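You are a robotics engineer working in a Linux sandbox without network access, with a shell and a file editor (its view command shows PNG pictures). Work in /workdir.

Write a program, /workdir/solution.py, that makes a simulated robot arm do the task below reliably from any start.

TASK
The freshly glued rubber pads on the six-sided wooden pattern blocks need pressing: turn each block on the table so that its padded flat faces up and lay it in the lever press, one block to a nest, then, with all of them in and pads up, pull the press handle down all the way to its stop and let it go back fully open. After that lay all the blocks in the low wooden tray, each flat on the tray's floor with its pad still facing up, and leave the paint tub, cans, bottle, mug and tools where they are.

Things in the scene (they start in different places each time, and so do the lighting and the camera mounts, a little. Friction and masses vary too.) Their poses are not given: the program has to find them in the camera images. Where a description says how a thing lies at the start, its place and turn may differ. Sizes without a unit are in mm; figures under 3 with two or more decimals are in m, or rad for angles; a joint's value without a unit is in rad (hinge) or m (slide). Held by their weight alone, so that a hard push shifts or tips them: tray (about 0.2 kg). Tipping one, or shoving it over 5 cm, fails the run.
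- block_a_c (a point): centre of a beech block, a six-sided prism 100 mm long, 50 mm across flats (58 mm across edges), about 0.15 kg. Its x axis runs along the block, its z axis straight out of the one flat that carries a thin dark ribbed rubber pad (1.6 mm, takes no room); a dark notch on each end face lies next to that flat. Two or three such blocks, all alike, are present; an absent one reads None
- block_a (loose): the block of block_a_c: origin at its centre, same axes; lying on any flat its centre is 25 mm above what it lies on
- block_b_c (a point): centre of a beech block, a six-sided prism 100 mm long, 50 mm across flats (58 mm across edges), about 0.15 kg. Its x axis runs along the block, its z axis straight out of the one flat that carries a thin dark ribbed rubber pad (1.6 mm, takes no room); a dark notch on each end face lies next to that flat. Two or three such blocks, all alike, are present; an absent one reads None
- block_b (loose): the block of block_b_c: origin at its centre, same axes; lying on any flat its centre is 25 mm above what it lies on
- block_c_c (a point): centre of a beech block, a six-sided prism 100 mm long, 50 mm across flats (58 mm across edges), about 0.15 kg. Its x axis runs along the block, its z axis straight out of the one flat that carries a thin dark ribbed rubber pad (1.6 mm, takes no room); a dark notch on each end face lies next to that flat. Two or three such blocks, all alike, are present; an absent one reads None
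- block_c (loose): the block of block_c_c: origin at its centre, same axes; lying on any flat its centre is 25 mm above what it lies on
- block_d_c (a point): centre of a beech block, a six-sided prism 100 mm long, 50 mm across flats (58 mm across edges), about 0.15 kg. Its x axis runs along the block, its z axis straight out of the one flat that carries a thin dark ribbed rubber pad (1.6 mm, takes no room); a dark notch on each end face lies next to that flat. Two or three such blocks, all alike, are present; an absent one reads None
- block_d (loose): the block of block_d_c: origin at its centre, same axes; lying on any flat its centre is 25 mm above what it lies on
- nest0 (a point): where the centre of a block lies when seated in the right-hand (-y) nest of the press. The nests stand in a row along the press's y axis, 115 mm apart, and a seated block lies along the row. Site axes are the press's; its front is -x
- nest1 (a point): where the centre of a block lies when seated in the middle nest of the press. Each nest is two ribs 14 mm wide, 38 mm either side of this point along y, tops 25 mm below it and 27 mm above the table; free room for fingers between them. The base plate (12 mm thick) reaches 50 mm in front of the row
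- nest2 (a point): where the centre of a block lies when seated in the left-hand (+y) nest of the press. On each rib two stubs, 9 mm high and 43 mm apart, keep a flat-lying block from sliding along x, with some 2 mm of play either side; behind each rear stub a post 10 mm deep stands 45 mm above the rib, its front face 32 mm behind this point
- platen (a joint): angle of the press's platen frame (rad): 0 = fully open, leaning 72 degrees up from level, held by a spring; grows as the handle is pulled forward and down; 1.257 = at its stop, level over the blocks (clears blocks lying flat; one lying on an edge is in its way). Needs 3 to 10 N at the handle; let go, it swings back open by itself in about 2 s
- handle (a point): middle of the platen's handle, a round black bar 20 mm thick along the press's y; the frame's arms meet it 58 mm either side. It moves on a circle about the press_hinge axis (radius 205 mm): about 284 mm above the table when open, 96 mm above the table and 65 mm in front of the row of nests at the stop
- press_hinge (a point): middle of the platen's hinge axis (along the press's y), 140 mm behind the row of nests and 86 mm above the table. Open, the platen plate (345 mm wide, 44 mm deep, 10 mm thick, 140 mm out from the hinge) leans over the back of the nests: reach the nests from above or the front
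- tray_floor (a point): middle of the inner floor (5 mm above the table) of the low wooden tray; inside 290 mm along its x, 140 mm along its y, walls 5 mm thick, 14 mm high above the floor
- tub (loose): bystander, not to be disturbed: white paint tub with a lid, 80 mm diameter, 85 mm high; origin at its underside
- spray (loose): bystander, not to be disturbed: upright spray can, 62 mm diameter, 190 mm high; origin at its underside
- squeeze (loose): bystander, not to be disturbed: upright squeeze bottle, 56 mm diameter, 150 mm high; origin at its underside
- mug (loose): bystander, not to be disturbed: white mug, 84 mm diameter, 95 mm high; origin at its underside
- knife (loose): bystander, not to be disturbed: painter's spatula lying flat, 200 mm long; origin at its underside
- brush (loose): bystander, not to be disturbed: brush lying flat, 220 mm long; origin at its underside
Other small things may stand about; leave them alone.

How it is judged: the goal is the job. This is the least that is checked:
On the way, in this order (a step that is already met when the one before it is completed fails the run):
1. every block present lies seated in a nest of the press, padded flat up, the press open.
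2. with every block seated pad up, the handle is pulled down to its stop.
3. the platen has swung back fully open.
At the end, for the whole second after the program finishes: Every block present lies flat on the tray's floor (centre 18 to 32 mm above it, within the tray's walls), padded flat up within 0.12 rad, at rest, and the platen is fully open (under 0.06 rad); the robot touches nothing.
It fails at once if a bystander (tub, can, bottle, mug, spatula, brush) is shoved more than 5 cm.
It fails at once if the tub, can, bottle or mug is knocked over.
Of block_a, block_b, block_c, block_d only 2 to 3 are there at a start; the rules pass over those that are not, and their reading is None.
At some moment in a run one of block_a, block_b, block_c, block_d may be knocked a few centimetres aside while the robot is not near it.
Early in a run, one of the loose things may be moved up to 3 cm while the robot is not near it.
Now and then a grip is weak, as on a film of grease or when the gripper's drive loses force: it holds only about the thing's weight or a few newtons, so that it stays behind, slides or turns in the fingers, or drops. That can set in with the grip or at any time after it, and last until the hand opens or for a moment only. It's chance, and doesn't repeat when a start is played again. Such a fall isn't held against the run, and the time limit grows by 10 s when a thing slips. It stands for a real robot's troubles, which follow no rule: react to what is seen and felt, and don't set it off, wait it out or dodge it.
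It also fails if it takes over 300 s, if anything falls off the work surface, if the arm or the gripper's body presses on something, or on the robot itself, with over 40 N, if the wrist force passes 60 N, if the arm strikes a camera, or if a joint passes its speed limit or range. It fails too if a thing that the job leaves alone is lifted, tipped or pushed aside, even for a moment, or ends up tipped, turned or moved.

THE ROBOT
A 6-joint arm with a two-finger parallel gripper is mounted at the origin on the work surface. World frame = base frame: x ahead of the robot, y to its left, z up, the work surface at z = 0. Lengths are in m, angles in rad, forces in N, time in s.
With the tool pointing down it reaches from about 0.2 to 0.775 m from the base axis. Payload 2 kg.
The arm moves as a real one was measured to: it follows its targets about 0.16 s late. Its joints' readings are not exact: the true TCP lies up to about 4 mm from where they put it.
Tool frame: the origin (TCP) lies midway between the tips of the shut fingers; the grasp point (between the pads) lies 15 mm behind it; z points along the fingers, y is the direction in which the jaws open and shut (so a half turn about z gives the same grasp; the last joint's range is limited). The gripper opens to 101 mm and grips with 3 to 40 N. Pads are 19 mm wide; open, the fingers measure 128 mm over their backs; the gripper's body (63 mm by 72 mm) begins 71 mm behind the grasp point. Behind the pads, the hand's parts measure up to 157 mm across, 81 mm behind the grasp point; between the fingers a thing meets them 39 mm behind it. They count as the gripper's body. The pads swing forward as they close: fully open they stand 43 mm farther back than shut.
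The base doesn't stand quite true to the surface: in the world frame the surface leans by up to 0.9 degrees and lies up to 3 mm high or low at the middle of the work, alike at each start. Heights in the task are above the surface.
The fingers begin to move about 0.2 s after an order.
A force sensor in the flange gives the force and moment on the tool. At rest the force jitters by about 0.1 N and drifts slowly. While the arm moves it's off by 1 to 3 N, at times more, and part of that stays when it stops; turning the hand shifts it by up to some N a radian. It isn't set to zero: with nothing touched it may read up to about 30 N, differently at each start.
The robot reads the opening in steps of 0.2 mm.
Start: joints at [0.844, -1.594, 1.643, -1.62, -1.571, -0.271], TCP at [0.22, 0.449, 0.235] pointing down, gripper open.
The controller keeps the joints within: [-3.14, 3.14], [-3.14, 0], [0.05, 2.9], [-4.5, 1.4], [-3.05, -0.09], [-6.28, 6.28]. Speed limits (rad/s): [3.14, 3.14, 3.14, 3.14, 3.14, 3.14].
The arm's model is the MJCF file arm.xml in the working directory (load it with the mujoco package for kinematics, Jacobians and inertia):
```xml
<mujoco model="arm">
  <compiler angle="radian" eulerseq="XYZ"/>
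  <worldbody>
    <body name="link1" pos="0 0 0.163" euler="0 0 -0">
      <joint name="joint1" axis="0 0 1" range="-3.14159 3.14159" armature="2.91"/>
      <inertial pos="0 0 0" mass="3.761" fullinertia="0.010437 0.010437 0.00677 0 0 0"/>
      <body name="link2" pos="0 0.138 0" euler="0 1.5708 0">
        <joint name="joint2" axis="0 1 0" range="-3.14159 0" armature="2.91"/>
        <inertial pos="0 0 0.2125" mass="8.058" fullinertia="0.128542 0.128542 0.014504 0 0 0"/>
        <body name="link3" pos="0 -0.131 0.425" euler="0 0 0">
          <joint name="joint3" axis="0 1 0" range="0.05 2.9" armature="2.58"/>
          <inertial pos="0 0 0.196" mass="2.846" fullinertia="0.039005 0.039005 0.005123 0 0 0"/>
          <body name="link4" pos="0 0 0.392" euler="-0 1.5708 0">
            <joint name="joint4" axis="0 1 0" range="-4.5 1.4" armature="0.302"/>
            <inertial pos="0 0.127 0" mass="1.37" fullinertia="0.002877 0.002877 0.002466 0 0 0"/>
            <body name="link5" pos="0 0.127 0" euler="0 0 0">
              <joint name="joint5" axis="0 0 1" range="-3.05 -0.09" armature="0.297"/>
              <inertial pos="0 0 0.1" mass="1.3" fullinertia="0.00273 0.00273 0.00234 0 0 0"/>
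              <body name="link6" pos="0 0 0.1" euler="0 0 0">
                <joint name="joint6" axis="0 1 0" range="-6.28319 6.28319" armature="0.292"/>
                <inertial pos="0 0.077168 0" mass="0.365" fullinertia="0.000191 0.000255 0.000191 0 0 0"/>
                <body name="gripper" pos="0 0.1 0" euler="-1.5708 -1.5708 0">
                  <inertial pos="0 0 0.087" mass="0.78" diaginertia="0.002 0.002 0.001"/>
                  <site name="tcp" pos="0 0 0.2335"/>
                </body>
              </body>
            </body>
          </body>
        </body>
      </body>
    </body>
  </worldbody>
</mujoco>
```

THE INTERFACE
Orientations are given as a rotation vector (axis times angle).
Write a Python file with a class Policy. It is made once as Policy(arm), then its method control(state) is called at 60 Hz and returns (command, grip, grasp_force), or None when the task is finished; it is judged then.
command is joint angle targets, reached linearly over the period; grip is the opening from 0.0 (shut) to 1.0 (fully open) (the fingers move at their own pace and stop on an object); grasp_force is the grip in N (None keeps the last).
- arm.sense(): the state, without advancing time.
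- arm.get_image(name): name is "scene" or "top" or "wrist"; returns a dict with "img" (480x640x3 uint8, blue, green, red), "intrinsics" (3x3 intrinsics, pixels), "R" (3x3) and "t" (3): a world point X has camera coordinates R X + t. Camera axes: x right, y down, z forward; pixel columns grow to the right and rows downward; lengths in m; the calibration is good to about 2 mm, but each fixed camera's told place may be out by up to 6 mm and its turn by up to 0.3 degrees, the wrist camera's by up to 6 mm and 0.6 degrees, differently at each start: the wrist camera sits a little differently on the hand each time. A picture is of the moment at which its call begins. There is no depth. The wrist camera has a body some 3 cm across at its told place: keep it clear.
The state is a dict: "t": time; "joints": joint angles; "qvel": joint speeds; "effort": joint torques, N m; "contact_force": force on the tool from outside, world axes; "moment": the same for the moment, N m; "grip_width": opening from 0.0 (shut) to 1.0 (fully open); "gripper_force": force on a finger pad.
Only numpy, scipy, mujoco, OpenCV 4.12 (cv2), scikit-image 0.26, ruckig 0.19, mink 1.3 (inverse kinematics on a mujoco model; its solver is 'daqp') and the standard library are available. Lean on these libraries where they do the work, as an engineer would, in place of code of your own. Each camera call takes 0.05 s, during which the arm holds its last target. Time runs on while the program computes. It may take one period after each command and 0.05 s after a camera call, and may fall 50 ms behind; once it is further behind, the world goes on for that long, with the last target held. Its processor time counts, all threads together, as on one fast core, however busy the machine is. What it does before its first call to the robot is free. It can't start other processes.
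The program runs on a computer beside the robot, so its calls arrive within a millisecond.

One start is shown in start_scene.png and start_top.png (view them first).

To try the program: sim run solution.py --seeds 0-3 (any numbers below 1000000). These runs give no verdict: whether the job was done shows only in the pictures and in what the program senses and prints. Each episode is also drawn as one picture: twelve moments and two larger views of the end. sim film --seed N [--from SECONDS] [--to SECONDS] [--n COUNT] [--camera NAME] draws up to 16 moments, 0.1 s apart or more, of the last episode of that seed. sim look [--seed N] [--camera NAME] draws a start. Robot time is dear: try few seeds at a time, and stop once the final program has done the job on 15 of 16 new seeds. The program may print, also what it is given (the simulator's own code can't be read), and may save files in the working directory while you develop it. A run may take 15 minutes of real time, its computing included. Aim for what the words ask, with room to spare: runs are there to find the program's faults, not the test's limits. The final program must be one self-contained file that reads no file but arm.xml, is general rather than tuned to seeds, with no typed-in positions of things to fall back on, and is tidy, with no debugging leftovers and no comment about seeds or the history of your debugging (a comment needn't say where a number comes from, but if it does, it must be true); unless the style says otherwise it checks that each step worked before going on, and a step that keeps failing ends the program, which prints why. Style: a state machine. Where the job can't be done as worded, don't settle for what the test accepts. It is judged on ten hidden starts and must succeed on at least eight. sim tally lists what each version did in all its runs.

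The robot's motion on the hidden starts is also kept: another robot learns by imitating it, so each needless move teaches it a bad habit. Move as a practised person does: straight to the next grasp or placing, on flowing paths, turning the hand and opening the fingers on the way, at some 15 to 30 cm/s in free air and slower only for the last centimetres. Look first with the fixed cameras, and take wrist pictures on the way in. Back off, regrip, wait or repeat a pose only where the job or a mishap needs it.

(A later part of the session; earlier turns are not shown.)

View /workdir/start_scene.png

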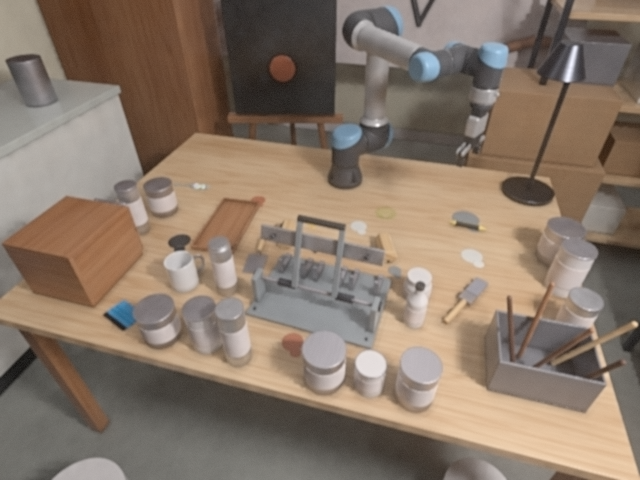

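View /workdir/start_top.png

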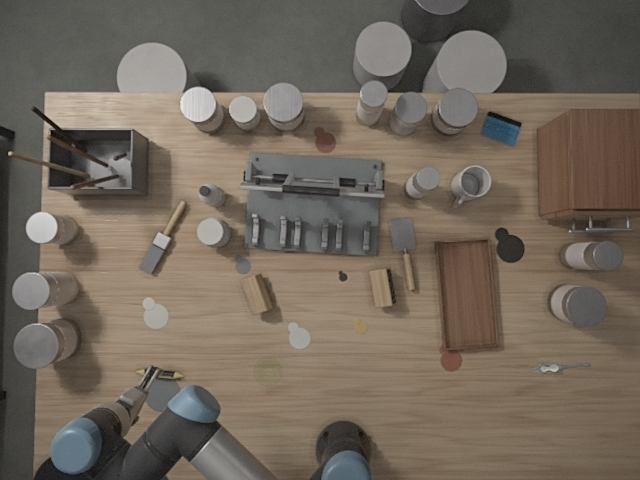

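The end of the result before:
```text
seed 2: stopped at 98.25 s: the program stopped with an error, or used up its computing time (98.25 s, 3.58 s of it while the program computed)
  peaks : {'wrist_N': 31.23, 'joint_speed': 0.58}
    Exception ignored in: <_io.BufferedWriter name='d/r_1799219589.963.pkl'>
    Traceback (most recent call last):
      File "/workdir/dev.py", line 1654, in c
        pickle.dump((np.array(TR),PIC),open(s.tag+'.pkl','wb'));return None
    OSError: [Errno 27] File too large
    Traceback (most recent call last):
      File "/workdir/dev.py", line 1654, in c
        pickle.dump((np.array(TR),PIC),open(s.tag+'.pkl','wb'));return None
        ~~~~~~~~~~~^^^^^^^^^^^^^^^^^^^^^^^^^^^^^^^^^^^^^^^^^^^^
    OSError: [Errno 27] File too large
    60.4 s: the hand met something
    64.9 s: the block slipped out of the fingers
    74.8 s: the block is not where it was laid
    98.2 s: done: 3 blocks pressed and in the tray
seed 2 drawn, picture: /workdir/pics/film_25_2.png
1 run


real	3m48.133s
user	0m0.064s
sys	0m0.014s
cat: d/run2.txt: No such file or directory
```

```bash
cd /workdir; ls -la d/r_*; wc -l p?.py; mv d/r_*.txt d/run2.txt; rm d/r_*; cat d/run2.txt
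```

View /workdir/pics/film_25_2.png

```text
-rw-r--r-- 1 agent agent 67108864 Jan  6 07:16 d/r_1799219589.963.pkl
-rw-r--r-- 1 agent agent    28924 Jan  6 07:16 d/r_1799219589.963.txt
  352 p1.py
  199 p2.py
 1052 p3.py
 1603 total
  0.00     e_block #2 0 True ['0.57/1.0', 'L0.90'] [429.8 357.3  29.5 174.9   0.6 120.4] d [-3.4 -2.6  4.5] -1.31 None 8ms
  0.97     e_block #2 2 True ['0.52/0.9', 'L0.94'] [411.  242.1  26.3   1.1  -0.2  60.2] d [ 2.9 -0.4  1.3] -1.50 None 5ms
  0.98 REACH 0 hand [220.1 449.  244.3  63.9  -0.   -0. ] F [-0.2 -0.   0.1] w101.0 sq0 to [429.8 357.3  29.5  -5.1  -0.6 -30.4] 78.00 1.30 None
  1.85     e_block #3 0 True ['0.64/1.0', 'L0.94'] [428.2 356.4  30.9 173.9  -0.  120.5] d [-1.6 -0.9  1.4] -1.31 None 4ms
  1.92     e_block #3 2 True ['0.62/1.0', 'L0.94'] [408.3 240.8  26.5   0.3  -0.1  60.1] d [-2.7 -1.3  0.3] -1.50 None 4ms
  2.48     e_block #4 0 False ['0.68/1.0', 'L0.17'] [428.2 356.4  30.9 173.9  -0.  120.5] d [0. 0. 0.] -1.31 None 8ms
  2.88 GRASP 0 hand [428.2 357.7  35.3  -6.1   0.1 -30.6] F [-0.3  0.3 -0.1] w78.1 sq0
  3.38 CARRY 0 hand [428.2 356.6  31.2  -6.1   0.  -30.5] F [-0.3  0.6  4.1] w49.7 sq25
  3.38 SET_DOWN 0 hand [428.2 356.6  31.2  -6.1   0.  -30.5] F [-0.3  0.6  4.1] w49.7 sq25 to [428.2 356.3  31.2  -6.1  -0.   30. ] 78.00 1.03 None
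  5.33 RELEASE 0 hand [428.1 355.6  29.8  -6.1   0.   30. ] F [-6.1 -5.3 14.5] w49.5 sq26
  5.68     e_block #7 0 True ['0.73/0.6', '0.80/0.6', 'L0.78'] [426.6 354.2  29.9 174.    0.3  62.1] d [-1.4 -1.5  0.3] -2.00 None 12ms
  5.77 SWING 0 hand [428.1 355.6  29.8  -6.1   0.   30. ] F [-0.3 -0.1  2.6] w77.3 sq0 to [426.6 354.2  29.9  -6.   -0.3 -32.1] 78.00 0.00 None
  6.95     e_block #8 0 True ['0.75/0.7', 'L0.79'] [426.4 352.   28.9 173.7  -0.3  59.9] d [-0.2 -2.2 -1. ] -2.00 None 8ms
  7.42 GRASP 0 hand [426.4 352.7  28.9  -6.2   0.2 -30.1] F [ 0.5 -0.1 -0.2] w78.1 sq0
  7.92 CARRY 0 hand [426.5 352.1  29.1  -6.3   0.3 -29.9] F [-0.9  0.5  3.6] w49.5 sq26
  9.45     re_held #11 0 True ['0.74/0.5'] [510.4 264.9 172.  127.6   0.3  28.5] d [-0.1 -0.9  2.9] -2.00 None 4ms
  9.45     fixture #11 F False ['0.45/0.1'] [608.8  32.    0.2  -3.6  -0.   -0. ] d [0. 0. 0.] 8ms
 10.25     re_held #12 0 True ['0.80/0.5'] [593.4 148.8 127.2  86.8  -0.1   0.1] d [-0.4 -0.1  0.9] -2.00 None 4ms
 10.25     fixture #12 F True ['0.47/0.3'] [605.2  33.2   1.2  -3.3  -0.4   0.8] d [-3.6  1.2  1. ] 12ms
 10.25 SET_DOWN 0 hand [595.6 149.4 124.3 -93.   -0.   29.7] F [ 0.2 -0.4 -0.4] w49.5 sq25 to [613.7 147.9  51.9 -93.1   0.6  30.2] 78.00 0.87 nest
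 10.82 RELEASE 0 hand [612.5 147.8  54.2 -93.1   0.6  30.2] F [-2.5 -3.5  7.9] w49.5 sq26
 11.17     e_block #13 0 True ['0.80/0.6', '0.84/0.6', 'L0.97'] [610.  146.9  57.5  86.6  -0.8  -0.2] d [-0.2 -0.3  0.5] -2.00 nest 12ms
 11.25 REACH 2 hand [612.5 147.8  54.1 -93.1   0.6  30.2] F [-0.4  0.2  2.2] w77.3 sq0 to [408.3 240.8  26.5   0.3  -0.1  30.1] 78.00 0.41 None
 12.68     e_block #14 0 False ['0.60/0.6', 'L0.00'] [610.  146.9  57.5  86.6  -0.8  -0.2] d [0. 0. 0.] -2.00 nest 4ms
 12.68     h_block #14 0 True ['0.48/0.8', 'L0.00', '0.53/0.9', 'L0.00', '0.65/0.9', 'L0.00', '0.66/0.9', 'L0.00'] [610.7 150.7  45.2  86.5   1.1  13.7] d [  0.8   3.8 -12.3] -2.00 None 168ms
 13.19     e_block #15 2 True ['0.67/1.0', 'L0.95'] [404.6 245.9  24.3   0.9  -0.5  59. ] d [-3.7  5.1 -2.2] -2.00 None 8ms
 13.84     e_block #16 2 True ['0.67/0.9', 'L0.99'] [406.3 244.5  28.3   1.   -0.3  58.4] d [ 1.7 -1.4  4. ] -2.00 None 12ms
 14.24 GRASP 2 hand [405.7 243.6  31.4   1.   -0.3  28.6] F [-0.3  0.3 -0.3] w78.1 sq0
 14.74 CARRY 2 hand [406.4 244.6  28.5   1.   -0.3  28.4] F [-3.9 -2.6  8.4] w49.7 sq22
 16.12     re_held #19 2 True ['0.49/0.5', '0.44/0.4', '0.43/0.5', '0.54/0.5', '0.34/0.5', '0.32/0.5'] [499.4 120.5 122.   45.7  -1.4  29.3] d [ 0.4 -0.4 -1.5] -2.00 None 28ms
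 16.12     fixture #19 F True ['0.39/0.6'] [606.6  32.2   2.2  -3.2  -0.4   0.3] d [ 1.4 -1.   1. ] 12ms
 16.12     e_block #19 0 True ['0.57/0.9', '0.78/0.9', 'L0.94'] [612.3 147.7  39.5  86.8   0.1  15.6] d [ 1.5 -3.  -5.8] -2.00 None 12ms
 16.74     re_held #20 2 True ['0.58/0.5'] [583.7  37.3 109.7  85.1  -0.8   1.2] d [-0.4  0.1 -0.2] -2.00 None 4ms
 16.74     fixture #20 F True ['0.40/0.3'] [604.8  32.6   2.8  -3.3  -0.6   0.3] d [-1.8  0.4  0.6] 8ms
 16.74 SET_DOWN 2 hand [582.8  37.4 111.2  84.8  -0.3 -30.5] F [-0.5 -0.3  0.9] w49.5 sq25 to [603.3  32.4  56.2  86.4   0.2 -32.3] 78.00 0.84 nest
 17.44 RELEASE 2 hand [602.3  32.5  55.3  86.4   0.2 -32.3] F [-7.  -0.3  9.2] w49.5 sq26
 17.79     e_block #21 2 True ['0.67/0.7', '0.66/0.7', 'L0.65'] [605.   32.3  52.   84.9   0.7   0.9] d [ 1.7 -0.  -1.9] -2.00 nest 12ms
 17.79     e_block #21 0 True ['0.57/0.6', '0.73/0.6', 'L0.96'] [621.8 144.6  45.7  86.    0.1   4.6] d [ 9.6 -3.1  6.3] -2.00 None 8ms
 17.88 REACH 0 hand [602.3  32.5  55.3  86.4   0.2 -32.3] F [-0.1 -0.1  1.8] w77.3 sq0 to [621.8 144.6  45.7  86.    0.1 -25.4] 78.00 0.14 None
 18.62     e_block #22 0 True ['0.76/0.8', '0.78/0.8', 'L0.95'] [622.2 143.7  43.5  85.7   0.1  -0. ] d [ 0.4 -0.9 -2.2] -2.00 None 12ms
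 18.69     e_block #22 2 True ['0.71/0.9', 'L0.98'] [606.1  32.1  49.3  85.4   0.5   0.5] d [ 1.1 -0.2 -2.7] -2.00 nest 7ms
 19.24     e_block #23 0 True ['0.65/1.0', 'L0.83'] [621.9 145.4  43.6  85.6   0.4  -0.1] d [-0.3  1.7  0.1] -2.00 None 8ms
 19.64 GRASP 0 hand [620.6 145.2  47.6  85.7   0.4 -30. ] F [ 0.2 -0.1 -0.3] w78.1 sq0
 20.14 CARRY 0 hand [621.4 145.5  43.2  85.7   0.5 -30. ] F [-9.2 -0.1  4.2] w49.7 sq22
 20.39     re_held #26 0 True ['0.60/0.5'] [619.4 144.7  48.5  86.9  -1.5   0. ] d [-1.6 -0.8  3.4] -2.00 None 8ms
 20.39     fixture #26 F True ['0.37/0.2'] [607.7  35.3   4.6  -3.4  -1.1   0.3] d [2.9 2.7 1.8] 8ms
 21.02     re_held #27 0 True ['0.63/0.5'] [598.7 152.1 109.3  86.6  -0.2  -1. ] d [-0.1  0.1  0.4] -2.00 None 8ms
 21.02     fixture #27 F True ['0.38/0.3'] [604.8  34.5   5.9  -3.3  -1.3   0.4] d [-2.9 -0.8  1.4] 8ms
 21.02 SET_DOWN 0 hand [600.5 152.7 105.5  85.2   1.7 -31.1] F [-0.   0.7  0.7] w49.7 sq25 to [612.  149.7  54.9  85.3   1.5 -31.4] 78.00 0.16 nest
 21.77 RELEASE 0 hand [611.2 149.7  52.8  85.3   1.6 -31.3] F [-2.5 -1.1  5.2] w49.7 sq26
 22.12     e_block #28 0 True ['0.50/0.6', '0.63/0.6', 'L0.40'] [608.7 152.   61.2  82.5   0.8  -2.8] d [-0.7  2.8  4.6] -2.00 nest 8ms
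 22.21 REACH 1 hand [611.2 149.7  52.8  85.3   1.6 -31.4] F [ 0.3 -0.6  2.2] w77.5 sq0 to [453.6 -93.8  25.   10.4   0.   30. ] 78.00 1.33 None
 23.54     e_block #29 2 True ['0.53/1.0', 'L0.97'] [603.6  30.8  51.4  85.8   0.3  -0. ] d [-2.4 -1.2  2.1] -2.00 nest 5ms
 23.88     e_block #30 1 True ['0.51/0.8', 'L0.98'] [450.5 -94.   23.8   9.8  -0.1 179.7] d [-3.2 -0.2 -1.1] -1.50 None 8ms
 23.94     e_block #30 2 True ['0.64/0.6', 'L0.96'] [601.3  29.2  46.6  85.9  -0.1  -1.3] d [-2.3 -1.6 -4.8] -2.00 nest 8ms
 25.02     e_block #31 1 True ['0.61/1.0', 'L0.87'] [ 450.7  -92.2   22.9   10.1   -0.2 -179.5] d [ 0.2  1.8 -0.9] -2.00 None 8ms
 25.43 GRASP 1 hand [450.7 -93.9  27.6  10.   -0.2  30.3] F [-0.   0.2  0.2] w78.1 sq0
 25.94 CARRY 1 hand [450.7 -91.4  23.4  10.1  -0.2  30.6] F [-2.5  5.  14.1] w49.5 sq23
 25.94 SET_DOWN 1 hand [450.7 -91.4  23.4  10.1  -0.2  30.6] F [-2.5  5.  14.1] w49.5 sq23 to [450.8 -92.1  23.   10.1  -0.  -30. ] 78.00 2.00 None
 27.74 RELEASE 1 hand [450.5 -91.   24.8  10.1   0.  -29.9] F [-2.9  1.   5.9] w49.5 sq26
 28.09     e_block #34 1 True ['0.67/0.6', '0.67/0.6', 'L0.75'] [450.8 -92.2  24.6  10.4   0.1 119.9] d [ 0.4 -1.1 -0.1] -2.00 None 8ms
 28.18 SWING 1 hand [450.5 -91.   24.8  10.1   0.  -29.9] F [0.6 0.2 2.3] w77.3 sq0 to [450.8 -92.2  24.6  10.4   0.1  29.9] 78.00 1.00 None
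 29.31     e_block #35 1 True ['0.60/0.7', 'L0.82'] [450.3 -91.2  22.7  10.8   0.1 119.9] d [-0.5  1.  -1.9] -2.00 None 8ms
 29.71 GRASP 1 hand [450.3 -91.6  22.8  10.7   0.1  28.8] F [-0.4  0.  -0.2] w78.1 sq0
 30.23 CARRY 1 hand [450.3 -90.3  23.2  10.8   0.1  30. ] F [-2.8  6.9 14.4] w49.5 sq23
 30.23 SET_DOWN 1 hand [450.3 -90.3  23.2  10.8   0.1  30. ] F [-2.8  6.9 14.4] w49.5 sq23 to [450.5 -91.2  22.7  10.8  -0.  -30. ] 78.00 1.00 None
 32.02 RELEASE 1 hand [450.2 -90.1  24.4  10.8   0.  -29.9] F [-9.8  7.9 21.1] w49.5 sq28
 32.38     e_block #38 1 True ['0.71/0.6', '0.74/0.6', 'L0.78'] [450.1 -90.9  24.3  10.9  -0.1  60.7] d [ 0.1 -0.7  0. ] -2.00 None 12ms
 32.46 SWING 1 hand [450.2 -90.1  24.3  10.8   0.  -29.9] F [-0.3  0.4  2.1] w77.3 sq0 to [450.1 -90.9  24.3  10.9  -0.1  30.7] 78.00 0.00 None
 33.61     e_block #39 1 True ['0.58/0.7', 'L0.90'] [449.5 -90.2  22.2  11.3   0.   60.1] d [-0.6  0.7 -2.1] -2.00 None 8ms
 34.01 GRASP 1 hand [449.6 -90.5  22.4  11.2   0.   29.2] F [ 0.3  0.4 -0.2] w78.1 sq0
 34.52 CARRY 1 hand [449.5 -89.1  22.8  11.3  -0.   30.2] F [-2.9  7.3 16.2] w49.5 sq22
 35.91     re_held #42 1 True ['0.63/0.5'] [517.6 -99.6 123.8  50.2  -0.5  28.5] d [0.1 0.3 0.2] -2.00 None 8ms
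 35.91     fixture #42 F True ['0.49/0.2'] [604.4  33.4   4.7  -3.1  -1.2   0.4] d [-0.4 -1.1 -1.2] 4ms
 36.52     re_held #43 1 True ['0.64/0.5'] [577.3 -82.5 111.   85.   -0.4   0.4] d [ 0.5 -0.2 -0.5] -2.00 None 3ms
 36.52     fixture #43 F True ['0.49/0.3'] [603.9  32.7   2.9  -3.3  -1.4   0.5] d [-0.5 -0.7 -1.8] 7ms
 36.52 SET_DOWN 1 hand [576.9 -82.4 111.4  85.   -0.8 -29.5] F [0.2 0.1 0.4] w49.5 sq25 to [595.6 -82.4  54.3  86.7  -0.8 -31.4] 78.00 0.61 nest
 37.27 RELEASE 1 hand [594.8 -82.3  52.4  86.7  -0.9 -31.3] F [-2.4  2.9  6.9] w49.5 sq26
 37.62     e_block #44 1 True ['0.76/0.6', '0.78/0.6', 'L0.71'] [595.5 -82.   51.6  85.8   0.8  -0.1] d [ 0.3  0.3 -0.5] -2.00 nest 8ms
 37.69     e_block #44 2 True ['0.78/0.6', 'L0.98'] [604.1  31.7  51.1  85.9   0.1  -0.5] d [2.8 2.5 4.5] -2.00 nest 6ms
 37.71 REACH_HANDLE 1 hand [594.8 -82.3  52.4  86.7  -0.9 -31.4] F [-0.   0.2  2.8] w77.3 sq0
 38.76     fixture #45 F True ['0.45/0.4'] [604.9  32.7   3.5  -3.3  -1.2   0.4] d [1.  0.  0.6] 12ms
 38.83     e_block #45 1 True ['0.50/0.8', 'L0.98'] [595.7 -83.5  50.2  84.4  -0.1  -0.1] d [ 0.2 -1.5 -1.4] -2.00 nest 8ms
 38.84     e_block #45 2 True ['0.78/1.0', 'L0.97'] [603.   31.8  56.8  86.3  -0.    1.9] d [-1.2  0.1  5.7] -2.00 nest 5ms
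 39.36     platen #46 ['0.39/0.6'] [ 4.2 -2.9 -1.4]
 40.69 PULL  hand [688.8  23.2 282.9  86.7  -0.4  -6.9] F [-9.7  0.2  4.4] w18.8 sq22
 44.66 LEAVE_HANDLE  hand [682.8  23.4 279.3  86.7  -0.4  -8.5] F [ 1.2  1.7 -0. ] w18.8 sq23
 45.31     platen #47 ['0.50/0.5'] [ 3.7 -5.3 -2.9]
 45.31 REACH 2 hand [686.8  23.  286.2  86.7  -0.4  -8. ] F [ 0.   0.3 -0.5] w74.8 sq0 to [603.   31.8  56.8  86.3  -0.  -28.1] 78.00 0.14 None
 46.51     e_block #48 2 True ['0.65/1.0', 'L0.99'] [603.7  31.2  55.6  85.9  -0.1   1.6] d [ 0.8 -0.6 -1.2] -2.00 nest 8ms
 46.51     e_block #48 0 False ['0.54/0.9', '0.76/0.9', 'L0.00'] [608.7 152.   61.2  82.5   0.8  -2.8] d [0. 0. 0.] -2.00 nest 8ms
 46.51     h_block #48 0 True ['0.47/1.0', 'L0.07', '0.61/0.8', 'L0.93', '0.68/0.8', 'L0.97', '0.80/0.8', 'L0.93'] [614.5 149.8  53.8  83.2  -3.2  16.5] d [ 5.9 -2.1 -7.3] -2.00 None 93ms
 47.11     e_block #49 2 True ['0.67/0.9', 'L0.94'] [602.7  32.9  55.2  85.1   1.    0. ] d [-1.   1.7 -0.4] -2.00 nest 8ms
 47.54 GRASP 2 hand [602.1  32.4  58.   85.4   0.7 -29.5] F [-0.1  0.  -0.2] w78.1 sq0
 48.04 CARRY 2 hand [602.8  32.9  55.3  85.1   1.  -30. ] F [-0.7  0.6  2.3] w49.5 sq25
 49.83     re_held #52 2 True ['0.68/0.5'] [ 553.6 -250.2  125.9   85.7   -1.2    0.2] d [-0.4 -0.1  1.1] -2.00 None 8ms
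 49.83     fixture #52 F True ['0.72/0.2'] [ 478.5 -383.2   -5.5   -5.2   -0.1   -1.1] d [-0.3 -2.8 -5.7] 4ms
 50.56     re_held #53 2 True ['0.66/0.5'] [ 547.8 -385.4   94.3   84.9    0.9    0. ] d [ 0.2 -0.  -0.2] -2.00 None 8ms
 50.56     fixture #53 F True ['0.61/0.4'] [ 478.3 -379.9   -7.7   -5.    -0.3   -1.9] d [-0.2  3.3 -2.2] 8ms
 50.56 SET_DOWN 2 hand [ 548.  -385.3   93.5   83.9    2.6  -30.2] F [-0.2 -0.3 -0.3] w49.5 sq25 to [ 568.1 -386.7   21.9   83.9    3.5  -30.6] 78.00 0.04 tray
 51.04 RELEASE 2 hand [ 566.1 -386.7   27.7   83.9    3.4  -30.5] F [-1.4 -2.6  8.2] w49.5 sq26
 51.39     e_block #54 2 True ['0.71/0.6', '0.73/0.6', 'L0.65'] [ 566.9 -386.9   26.1   86.5   -0.3    0.6] d [ 1.  -0.1 -2.4] -2.00 tray 12ms
 51.48 REACH 1 hand [ 566.1 -386.7   27.7   83.9    3.4  -30.5] F [-0.4  0.3  2.1] w77.3 sq0 to [595.7 -83.5  50.2  84.4  -0.1 -30.1] 78.00 0.14 None
 52.98     e_block #55 1 True ['0.67/0.6', 'L0.98'] [594.4 -82.5  50.   86.4   0.1   0.5] d [-1.3  1.  -0.2] -2.00 nest 8ms
 53.54     e_block #56 1 True ['0.68/1.0', 'L0.96'] [596.7 -83.2  48.1  87.3  -0.4   0.4] d [ 2.4 -0.7 -1.9] -2.00 nest 4ms
 53.94 GRASP 1 hand [594.8 -83.   52.6  87.1  -0.3 -29.5] F [-0.5 -0.6 -0.3] w78.1 sq0
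 53.96     h_block #57 0 False ['0.53/1.0', 'L0.00', '0.68/1.0', 'L0.00', '0.69/1.0', 'L0.00', '0.74/1.0', 'L0.00'] [614.5 149.8  53.8  83.2  -3.2  16.5] d [0. 0. 0.] -2.00 None 308ms
 54.45 CARRY 1 hand [597.  -83.3  48.6  87.3  -0.4 -29.6] F [-1.2  0.1  4.4] w49.7 sq25
 55.88     re_held #59 1 True ['0.67/0.5'] [ 501.3 -249.1  126.6   85.8    1.1    0.1] d [-0.9  0.1  2.2] -2.00 None 4ms
 55.88     fixture #59 F True ['0.78/0.3'] [ 472.6 -383.7   -6.8   -5.    -0.3   -1.9] d [-5.8 -3.8  1. ] 8ms
 56.63     re_held #60 1 True ['0.69/0.5'] [ 452.5 -378.7   92.1   85.1    1.8   -0.3] d [ 0.1  0.2 -0. ] -2.00 None 8ms
 56.63     fixture #60 F True ['0.62/0.7'] [ 473.8 -379.2   -8.    -5.    -0.5   -1.9] d [ 1.3  4.5 -1.2] 8ms
 56.63 SET_DOWN 1 hand [ 453.2 -379.1   90.2   85.1    1.7  -30.3] F [ 0.1  0.2 -0.6] w49.5 sq26 to [ 474.4 -378.5   20.1   85.1    1.9  -30.5] 78.00 0.32 tray
 57.20 RELEASE 1 hand [ 473.  -378.5   22.5   85.1    1.8  -30.5] F [-1.7 -2.   6.1] w49.5 sq26
 57.55     e_block #61 1 True ['0.77/0.6', '0.71/0.6', 'L0.67'] [ 471.9 -377.9   23.6   85.6   -0.2    0. ] d [-0.4  0.2 -0.7] -2.00 tray 12ms
 57.62     e_block #61 2 False ['0.69/0.7', 'L0.00'] [ 566.9 -386.9   26.1   86.5   -0.3    0.6] d [0. 0. 0.] -2.00 tray 5ms
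 57.62     h_block #61 2 True ['0.68/0.7', 'L0.00', '0.40/0.8', '0.55/0.7', 'L0.89', '0.55/0.8', 'L0.87', '0.72/0.7'] [ 548.5 -379.8   36.2   90.6   -3.8    5.4] d [-18.4   7.   10. ] -1.23 None 112ms
 57.71 REACH 2 hand [ 473.  -378.5   22.4   85.1    1.8  -30.5] F [-0.2  0.1  2.2] w78.1 sq0 to [ 548.5 -379.8   36.2   90.6   -3.8  -24.6] 69.00 1.40 None
 58.48     e_block #62 2 True ['0.61/1.0', '0.60/1.0', 'L0.94'] [ 552.3 -383.5   36.8   87.5   -0.4   -0.6] d [ 3.8 -3.7  0.6] -2.00 None 12ms
 58.54     e_block #62 1 True ['0.65/0.9', 'L0.97'] [ 472.4 -379.1   20.9   85.3   -0.3   -0.9] d [ 0.5 -1.1 -2.7] -2.00 tray 6ms
 59.98     e_block #63 2 False ['0.47/0.7', 'L0.00'] [ 552.3 -383.5   36.8   87.5   -0.4   -0.6] d [0. 0. 0.] -2.00 None 8ms
 60.36 !! the hand met something
 60.36 RECOVER 2 hand [ 555.3 -353.6   41.8   87.5   -0.4   29.3] F [ 8.9  1.3 18. ] w78.1 sq8
 62.12 SEARCH 2 hand [ 590.2 -355.5  159.6   87.5   -0.4   29.3] F [ 0.2  0.1 -0.3] w78.1 sq0
 62.12     h_block #64 2 True ['0.44/0.9', '0.67/0.9', 'L0.30', '0.56/0.9', 'L0.43', '0.65/0.9', 'L0.14', '0.64/0.9'] [ 572.1 -384.9   39.    86.    -4.3  -19.5] d [19.8 -1.5  2.3] -1.03 None 364ms
 62.12 REACH 2 hand [ 590.2 -355.5  159.6   87.5   -0.4   29.3] F [0. 0. 0.] w78.1 sq0 to [ 572.1 -384.9   39.    86.    -4.3   10.5] 78.00 0.15 None
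 62.75     e_block #65 2 True ['0.56/1.0', '0.72/1.0', 'L0.99'] [ 569.  -383.4   37.7   84.8   -7.2   -8.4] d [-3.   1.5 -1.3] -2.00 None 12ms
 62.82     e_block #65 1 True ['0.64/0.9', 'L0.94'] [ 469.2 -380.4   22.    85.7   -0.5    0.1] d [-3.2 -1.3  1.1] -2.00 tray 3ms
 63.55     e_block #66 2 True ['0.58/0.7', '0.66/0.7', 'L0.93'] [ 568.1 -386.1   37.8   85.6   -4.4  -10.4] d [-0.9 -2.6  0.1] -2.00 None 12ms
 64.05 GRASP 2 hand [ 570.9 -355.7   41.6   85.5   -5.1   20.1] F [-0.4  0.2  0.2] w78.1 sq0
 64.07     h_block #67 0 False ['0.51/1.0', 'L0.00', '0.68/1.0', 'L0.00', '0.65/1.0', 'L0.00', '0.73/1.0', 'L0.00'] [614.5 149.8  53.8  83.2  -3.2  16.5] d [0. 0. 0.] -2.00 None 240ms
 64.58 CARRY 2 hand [ 570.9 -356.3   40.9   85.7   -4.4   19.5] F [1.7 1.2 8.3] w46.8 sq21
 64.87 !! the block slipped out of the fingers
 64.87 RECOVER 2 hand [ 571.5 -356.4   44.    85.6   -4.4   19.5] F [2.4 0.3 3.5] w43.7 sq21
 66.58 SEARCH 2 hand [ 593.  -363.   159.6   85.6   -4.4   19.6] F [ 0.  -0.2  0. ] w69.1 sq0
 66.58     h_block #69 2 True ['0.43/0.9', '0.65/1.0', 'L0.20', '0.54/1.0', 'L0.34', '0.67/1.0', 'L0.31', '0.63/0.8'] [ 557.8 -388.8   24.    85.9   -5.3    4.5] d [-11.2  -2.6 -16.8] -1.70 None 328ms
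 66.58 REACH 0 hand [ 593.  -363.   159.6   85.6   -4.4   19.6] F [0. 0. 0.] w69.1 sq0 to [614.5 149.8  53.8  83.2  -3.2 -13.5] 78.00 0.14 None
 68.72     e_block #70 0 True ['0.57/0.7', '0.90/0.6', 'L0.95'] [612.2 150.6  50.9  82.7  -1.2  29.2] d [-2.3  0.8 -2.9] -2.00 None 8ms
 69.51     e_block #71 0 True ['0.53/0.9', '0.82/0.9', 'L0.96'] [611.5 149.6  54.1  82.6  -0.7  29. ] d [-0.7 -1.   3.1] -2.00 None 12ms
 69.91 GRASP 0 hand [611.5 149.7  57.7  82.6  -0.8  -1. ] F [-0.4 -0.3 -0.5] w78.1 sq0
 70.39 CARRY 0 hand [611.6 149.5  54.5  82.6  -0.7  -1.1] F [-3.3 -0.2  8. ] w51.9 sq22
 72.71     re_held #74 0 True ['0.60/0.5'] [ 418.2 -244.7  123.6   84.6    0.9    6.5] d [ 0.3 -0.3 -0.6] -2.00 None 8ms
 72.71     fixture #74 F True ['0.69/0.4'] [ 473.5 -383.1   -6.5   -4.9   -0.5   -1.8] d [-0.3 -4.   1.5] 4ms
 73.44     re_held #75 0 True ['0.72/0.5'] [ 368.1 -370.3   92.3   85.2    1.8   -0.5] d [-0.4  0.3  0.4] -2.00 None 8ms
 73.44     fixture #75 F True ['0.64/0.6'] [ 474.6 -379.    -6.1   -5.1   -0.6   -1.9] d [1.1 4.1 0.3] 8ms
 73.44 SET_DOWN 0 hand [ 367.9 -370.3   92.8   84.9    2.1  -30.3] F [0.3 0.2 0. ] w51.7 sq25 to [ 389.5 -370.4   23.5   84.6    2.3  -30.5] 78.00 0.60 tray
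 74.16 RELEASE 0 hand [ 388.8 -370.5   22.5   84.6    2.3  -30.5] F [-0.5 -1.7  5. ] w51.7 sq25
 74.49     e_block #76 0 False ['0.74/0.6', '0.79/0.6', 'L0.00'] [ 388.9 -370.5   21.9   84.9    1.9   -0.6] d [0. 0. 0.] -2.00 None 8ms
 74.49     h_block #76 0 False ['0.64/0.6', 'L0.00', '0.35/0.6', '0.47/0.5', '0.37/0.5', '0.50/0.5', '0.58/0.5', '0.52/0.5'] [ 388.9 -370.5   21.9   84.9    1.9   -0.6] d [0. 0. 0.] -2.00 None 320ms
 74.83     e_block #76 2 True ['0.73/0.8', '0.61/0.8', 'L0.97'] [ 561.6 -385.    25.6   84.     0.7    0.3] d [3.8 3.8 1.5] -1.69 None 9ms
 74.84 !! the block is not where it was laid
 74.84 RECOVER 0 hand [ 388.8 -370.5   22.5   84.6    2.3  -30.5] F [-0.1  0.6  2.6] w78.1 sq0
 76.67 SEARCH 0 hand [ 347.4 -363.8  159.7   84.6    2.3  -30.5] F [-0.  -0.1 -0.7] w78.1 sq0
 76.67     h_block #77 0 True ['0.31/1.0', '0.36/1.0', '0.38/1.0', '0.45/1.0', 'L0.36', '0.35/1.0', '0.38/1.0', '0.40/1.0'] [ 388.4 -370.5   24.2   84.8   -0.5    0.2] d [-0.6  0.   2.3] -2.00 None 228ms
 76.67 REACH 0 hand [ 347.4 -363.8  159.7   84.6    2.3  -30.5] F [0. 0. 0.] w78.1 sq0 to [ 388.4 -370.5   24.2   84.8   -0.5  -29.8] 78.00 0.22 None
 77.03     e_block #78 0 False ['0.70/1.0', 'L0.00'] [ 388.4 -370.5   24.2   84.8   -0.5    0.2] d [0. 0. 0.] -2.00 None 8ms
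 77.03     h_block #78 0 True ['0.47/0.9', 'L0.38', '0.62/1.0', 'L0.09', '0.62/0.9', 'L0.06', '0.64/0.9', 'L0.19'] [ 388.6 -370.6   23.9   84.8   -0.6    0.2] d [ 0.2 -0.1 -0.3] -2.00 None 183ms
 77.03     e_block #78 1 False ['0.45/1.0', '0.52/1.0', 'L0.05'] [ 469.2 -380.4   22.    85.7   -0.5    0.1] d [0. 0. 0.] -2.00 tray 8ms
 77.03     h_block #78 1 True ['0.67/1.0', 'L0.91', '0.56/1.0', 'L0.00', '0.60/1.0', 'L0.86', '0.64/1.0', 'L0.83'] [ 442.2 -353.    28.4   85.    -2.9   11.1] d [-27.1  27.4   6.4] -0.00 None 88ms
 77.34     e_block #78 2 True ['0.65/1.0', 'L0.98'] [ 559.3 -387.2   24.6   86.6   -0.3    0.8] d [-2.3 -2.2 -1. ] -2.00 None 5ms
 77.94     e_block #79 0 True ['0.69/1.0', 'L0.93'] [ 389.2 -369.6   23.    84.8   -0.3   -0.2] d [ 0.6  0.9 -0.8] -2.00 None 8ms
 78.34 GRASP 0 hand [ 387.8 -369.6   26.9   84.8   -0.4  -30.1] F [-0.2  0.2 -0.4] w78.1 sq0
 78.84 CARRY 0 hand [ 390.1 -369.9   24.1   84.8   -0.3  -30.3] F [ 2.3  2.9 11.3] w49.7 sq22
 79.16     re_held #82 0 True ['0.75/0.5'] [ 388.6 -369.2   26.9   84.8   -0.4   -0.1] d [ 1.  -0.1 -0.9] -2.00 None 4ms
 79.16     fixture #82 F True ['0.57/0.5'] [ 475.  -378.7   -7.3   -5.1   -0.5   -2. ] d [ 0.4  0.2 -1.1] 8ms
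 79.16     e_block #82 1 False ['0.67/0.6', '0.75/0.6', 'L0.00'] [ 442.2 -353.    28.4   85.    -2.9   11.1] d [0. 0. 0.] -0.00 None 8ms
 79.16     h_block #82 1 True ['0.57/1.0', 'L0.80', '0.43/0.9', '0.54/0.9', 'L0.00', '0.66/0.9', 'L0.00', '0.73/0.9'] [ 508.5 -373.9   40.2   84.4    0.7  -97.8] d [ 66.3 -20.9  11.7] -0.10 None 108ms
 79.97     re_held #83 0 True ['0.69/0.5'] [ 360.9 -367.    88.3   84.9    1.9   -0.5] d [ 0.4 -0.2 -0.5] -2.00 None 8ms
 79.97     fixture #83 F True ['0.62/0.6'] [ 474.8 -378.9   -6.5   -5.1   -0.6   -1.9] d [-0.1 -0.2  0.8] 4ms
 79.97 SET_DOWN 0 hand [ 359.2 -366.8   90.    84.8    1.9  -30.6] F [ 0.5 -0.2 -0.1] w49.5 sq25 to [ 378.2 -369.3   24.1   84.9    2.   -30.7] 63.00 1.57 tray
 80.58 RELEASE 0 hand [ 377.1 -369.    25.5   84.8    2.   -30.7] F [-0.8 -0.7  6.4] w49.5 sq26
 80.89     e_block #84 0 True ['0.72/0.6', '0.77/0.6', 'L0.75'] [ 379.9 -369.8   21.8   85.6   -0.1   -3.7] d [ 1.  -0.6 -1.9] -2.00 tray 12ms
 80.89     e_block #84 1 True ['0.65/0.9', '0.71/0.9', 'L0.97'] [ 510.  -373.2   38.6   82.5    1.6  -97.3] d [ 1.6  0.7 -1.5] -1.31 None 16ms
 80.97 REACH 1 hand [ 377.1 -369.1   25.4   84.8    2.   -30.7] F [0.1 0.2 2.1] w63.0 sq0 to [ 510.  -373.2   38.6   82.5    1.6   -7.3] 78.00 1.48 None
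 81.96     e_block #85 1 False ['0.53/1.0', '0.59/1.0', 'L0.19'] [ 510.  -373.2   38.6   82.5    1.6  -97.3] d [0. 0. 0.] -1.31 None 8ms
 81.96     h_block #85 1 True ['0.54/1.0', 'L0.22', '0.57/1.0', 'L0.00', '0.61/0.9', 'L0.33', '0.53/0.9', 'L0.00'] [ 446.3 -353.4   28.7   83.3    2.3    7.5] d [-63.7  19.8 -10. ] -1.02 None 180ms
 81.96     e_block #85 0 True ['0.66/0.9', '0.80/0.9', 'L0.88'] [ 377.1 -368.9   27.7   84.9   -0.7    4.5] d [-2.7  0.9  5.9] -2.00 None 8ms
 82.15     e_block #85 2 True ['0.65/1.0', 'L0.96'] [ 562.1 -387.2   22.4   86.9    0.2    0.8] d [ 2.8 -0.  -2.1] -2.00 None 6ms
 83.47     e_block #86 1 True ['0.68/0.9', '0.70/0.9', 'L0.95'] [ 449.3 -356.7   25.9   84.7   -0.     0.8] d [ 3.  -3.3 -2.7] -2.00 None 12ms
 84.12 GRASP 1 hand [ 448.8 -356.2   26.5   84.5    0.3   31.8] F [-0.1 -0.   0.4] w69.1 sq0
 84.55 CARRY 1 hand [ 449.  -356.7   26.4   84.8   -0.    30.9] F [-2.7  1.1  7.1] w49.5 sq25
 84.92     re_held #89 1 True ['0.65/0.5'] [ 452.9 -356.2   36.3   84.7    0.2    1. ] d [0.9 0.4 0.9] -2.00 None 8ms
 84.92     fixture #89 F True ['0.64/0.3'] [ 474.3 -378.8   -5.8   -4.7   -0.6   -1.7] d [-0.5  0.1  0.7] 4ms
 84.92     e_block #89 0 False ['0.70/0.6', '0.78/0.6', 'L0.00'] [ 377.1 -368.9   27.7   84.9   -0.7    4.5] d [0. 0. 0.] -2.00 None 12ms
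 84.92     h_block #89 0 True ['0.16/1.0', '0.27/1.0', '0.15/1.0', '0.20/1.0', '0.26/1.0', '0.19/1.0', '0.20/1.0', '0.25/1.0'] [ 379.7 -352.8   25.9   84.5   -0.5    0.7] d [ 2.6 16.2 -1.8] -0.97 None 205ms
 85.83     re_held #90 1 True ['0.70/0.5'] [ 475.  -375.6   94.3   85.1    1.3   -0.4] d [0.4 0.4 0.5] -2.00 None 8ms
 85.83     fixture #90 F True ['0.51/0.5'] [ 474.  -378.8   -5.3   -4.5   -0.2   -1.8] d [-0.3  0.   0.5] 4ms
 85.83 SET_DOWN 1 hand [ 473.9 -376.5   93.1   85.4    1.4   29.4] F [-0.1 -0.5  0.1] w49.5 sq25 to [ 452.9 -377.3   23.4   85.8    1.9   29.6] 69.00 0.51 tray
 86.34 RELEASE 1 hand [ 454.4 -377.2   27.7   85.8    1.8   29.6] F [ 0.7 -2.2  4.5] w49.5 sq26
 86.69     e_block #91 1 True ['0.69/0.7', '0.75/0.6', 'L0.79'] [ 455.6 -376.4   26.5   85.2   -0.2    0.6] d [ 0.  -0.3 -2.5] -2.00 tray 10ms
 86.69     e_block #91 0 True ['0.63/0.7', 'L0.89'] [ 379.8 -359.9   26.5   85.4   -0.2    1.1] d [ 0.1 -7.1  0.6] -0.46 None 4ms
 86.78 REACH 0 hand [ 454.5 -377.2   27.7   85.8    1.8   29.6] F [ 0.1 -0.6  2.2] w68.9 sq0 to [ 379.8 -359.9   26.5   85.4   -0.2  -28.9] 63.00 0.45 None
 87.67     e_block #92 0 True ['0.59/0.9', 'L0.97'] [ 381.8 -365.7   31.1   85.4   -0.3   -0.1] d [ 2.  -5.8  4.6] -1.96 tray 4ms
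 87.67     e_block #92 1 True ['0.61/1.0', 'L0.98'] [ 455.6 -377.1   25.8   85.4   -0.3    0.9] d [ 0.1 -0.7 -0.7] -2.00 tray 8ms
 87.74     e_block #92 2 True ['0.76/0.8', 'L0.96'] [ 558.6 -386.1   25.7   86.9   -0.4    0.6] d [-3.5  1.2  3.2] -2.00 None 7ms
 87.76 REACH 2 hand [ 454.1 -364.6  123.5   85.6    1.2   21.2] F [-2.4  1.3  1.2] w69.1 sq0 to [ 558.6 -386.1   25.7   86.9   -0.4  -29.4] 63.00 0.46 None
 88.36     e_block #93 2 True ['0.68/0.7', 'L0.95'] [ 554.9 -385.4   28.6   86.9   -0.2    0.1] d [-3.6  0.6  3. ] -2.00 None 8ms
 88.36     e_block #93 0 True ['0.51/0.8', 'L0.98'] [ 378.1 -368.9   29.6   85.5    0.    -0.4] d [-3.7 -3.2 -1.5] -2.00 tray 8ms
 88.42     e_block #93 1 True ['0.52/0.9', 'L0.98'] [ 456.7 -377.    27.5   85.1    0.    -0.3] d [1.1 0.1 1.7] -2.00 tray 7ms
 89.01     e_block #94 2 True ['0.75/0.8', 'L0.89'] [ 558.2 -386.1   26.6   86.7   -0.3    0.1] d [ 3.2 -0.7 -2. ] -2.00 None 8ms
 89.41 GRASP 2 hand [ 556.  -385.8   30.8   86.8   -0.3  -29.8] F [ 0.7 -0.3 -0.6] w63.0 sq0
 89.79 CARRY 2 hand [ 558.2 -386.2   26.8   86.7   -0.3  -29.9] F [-1.7  0.2  3.5] w49.5 sq26
 90.11     re_held #97 2 True ['0.72/0.5'] [ 556.7 -385.3   31.8   86.7   -0.4    0.3] d [0.3 0.4 0.4] -2.00 None 4ms
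 90.11     fixture #97 F True ['0.61/0.2'] [ 476.1 -378.8   -4.8   -4.8   -0.3   -1.9] d [2.1 0.1 0.5] 4ms
 90.17     e_block #97 1 False ['0.65/0.8', 'L0.00'] [ 456.7 -377.    27.5   85.1    0.    -0.3] d [0. 0. 0.] -2.00 tray 8ms
 90.17     h_block #97 1 True ['0.34/0.9', '0.47/0.7', 'L0.00', '0.39/0.8', '0.41/0.9', '0.35/0.8', '0.44/0.6', '0.37/0.9'] [ 499.6 -373.4   30.9   85.7   -4.7  166. ] d [42.9  3.6  3.5] -0.14 None 164ms
 90.96     re_held #98 2 True ['0.67/0.5'] [ 544.9 -382.8   94.3   85.3    1.9   -0.2] d [-0.   0.1  0.2] -2.00 None 8ms
 90.96     fixture #98 F True ['0.57/0.4'] [ 476.1 -379.    -4.9   -5.    -0.3   -2. ] d [ 0.  -0.3 -0.2] 4ms
 90.96 SET_DOWN 2 hand [ 544.5 -383.3   93.9   85.4    1.8  -30.4] F [-0.1  0.3 -0.2] w49.5 sq26 to [ 565.3 -386.3   25.1   85.1    2.   -30.6] 69.00 0.43 tray
 91.51 RELEASE 2 hand [ 563.7 -386.    28.3   85.1    2.   -30.5] F [-1.4 -1.5  5.8] w49.5 sq26
 91.86     e_block #99 2 True ['0.55/0.7', '0.59/0.7', 'L0.91'] [ 568.3 -386.6   25.5   84.7    0.3   -0.7] d [ 4.1 -1.1 -3.2] -2.00 tray 12ms
 91.92     e_block #99 1 True ['0.52/0.6', '0.54/0.6', 'L0.59'] [ 501.7 -372.9   34.2   85.2    0.4  180. ] d [2.1 0.5 3.3] -0.22 None 9ms
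 91.94 REACH 1 hand [ 563.8 -386.    28.3   85.1    2.   -30.5] F [0.2 0.3 1.5] w68.9 sq0 to [ 501.7 -372.9   34.2   85.2    0.4  -30. ] 78.00 2.14 None
 92.86     e_block #100 1 False ['0.45/0.9', 'L0.26'] [ 501.7 -372.9   34.2   85.2    0.4  180. ] d [0. 0. 0.] -0.22 None 8ms
 92.86     h_block #100 1 True ['0.32/1.0', '0.46/1.0', 'L0.21', '0.51/1.0', 'L0.44', '0.51/1.0', 'L0.38', '0.36/1.0'] [ 455.3 -376.9   27.1   84.8   -0.2   -3.1] d [-46.4  -4.   -7.2] -2.00 None 332ms
 92.86     e_block #100 0 True ['0.59/0.8', 'L0.97'] [ 377.  -369.4   26.4   84.7    0.1    1.6] d [-1.1 -0.6 -3.2] -2.00 tray 8ms
 93.17     e_block #100 2 True ['0.71/1.0', 'L0.94'] [ 564.1 -386.4   26.8   85.4   -0.1    0.3] d [-4.2  0.2  1.2] -2.00 tray 8ms
 94.20     e_block #101 1 True ['0.60/1.0', '0.78/0.9', 'L0.96'] [ 456.8 -376.2   30.9   85.5   -0.5   -5.1] d [1.5 0.7 3.8] -2.00 None 8ms
 94.67 GRASP 1 hand [ 456.9 -376.4   31.8   85.3   -0.4   25.4] F [-0.1 -0.   0.4] w78.1 sq0
 95.17 CARRY 1 hand [ 457.  -376.3   31.2   85.5   -0.4   24.8] F [0.7 1.  5. ] w49.7 sq24
 95.55     re_held #104 1 True ['0.74/0.5'] [ 458.  -375.9   41.2   85.7   -0.3   -5.3] d [-1.4  0.4 -1. ] -2.00 None 8ms
 95.55     fixture #104 F True ['0.65/0.3'] [ 472.4 -378.4   -4.1   -4.6   -0.2   -2.2] d [-3.8  0.6  0.8] 4ms
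 95.55     e_block #104 0 True ['0.68/0.8', 'L0.84'] [ 375.7 -369.4   22.8   86.     0.8    1. ] d [-1.3  0.  -3.6] -2.00 tray 4ms
 96.27     re_held #105 1 True ['0.71/0.5'] [ 472.9 -376.4   93.8   85.4    2.1   -0.7] d [-0.1 -0.  -0.2] -2.00 None 4ms
 96.27     fixture #105 F True ['0.54/0.5'] [ 473.5 -378.8   -4.8   -4.5    0.1   -2.2] d [ 1.1 -0.4 -0.6] 8ms
 96.27 SET_DOWN 1 hand [ 474.6 -376.7   95.2   85.2    1.8   29.6] F [ 0.4  0.  -0.1] w49.5 sq25 to [ 455.4 -376.4   26.6   85.3    1.9   30.4] 69.00 0.48 tray
 96.75 RELEASE 1 hand [ 457.2 -376.5   32.4   85.3    1.9   30.4] F [-1.  -3.9  7.7] w49.5 sq25
 97.10     e_block #106 1 True ['0.73/0.6', '0.72/0.7', 'L0.77'] [ 453.  -376.4   27.3   84.4   -0.1    0.4] d [-2.4 -0.2 -3.8] -2.00 tray 12ms
 97.10     e_block #106 0 True ['0.62/0.7', 'L0.87'] [ 376.5 -369.7   24.1   85.8    0.    -0.6] d [ 0.8 -0.3  1.2] -2.00 tray 8ms
 97.18 FINISH 1 hand [ 457.2 -376.5   32.4   85.3    1.9   30.4] F [-0.3  0.2  1.9] w68.9 sq0
 98.15     e_block #107 0 True ['0.72/1.0', 'L0.97'] [ 376.8 -370.3   25.2   85.8    0.     0.8] d [ 0.3 -0.6  1.1] -2.00 tray 8ms
 98.22     e_block #107 1 True ['0.65/1.0', 'L0.95'] [ 453.3 -377.8   24.9   84.5   -0.4    0.8] d [ 0.3 -1.4 -2.4] -2.00 tray 4ms
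 98.23     e_block #107 2 True ['0.66/0.9', 'L0.97'] [ 564.4 -386.    26.8   85.7   -0.3    1.3] d [0.4 0.4 0.1] -2.00 tray 4ms
 98.25 !! done: 3 blocks pressed and in the tray
```

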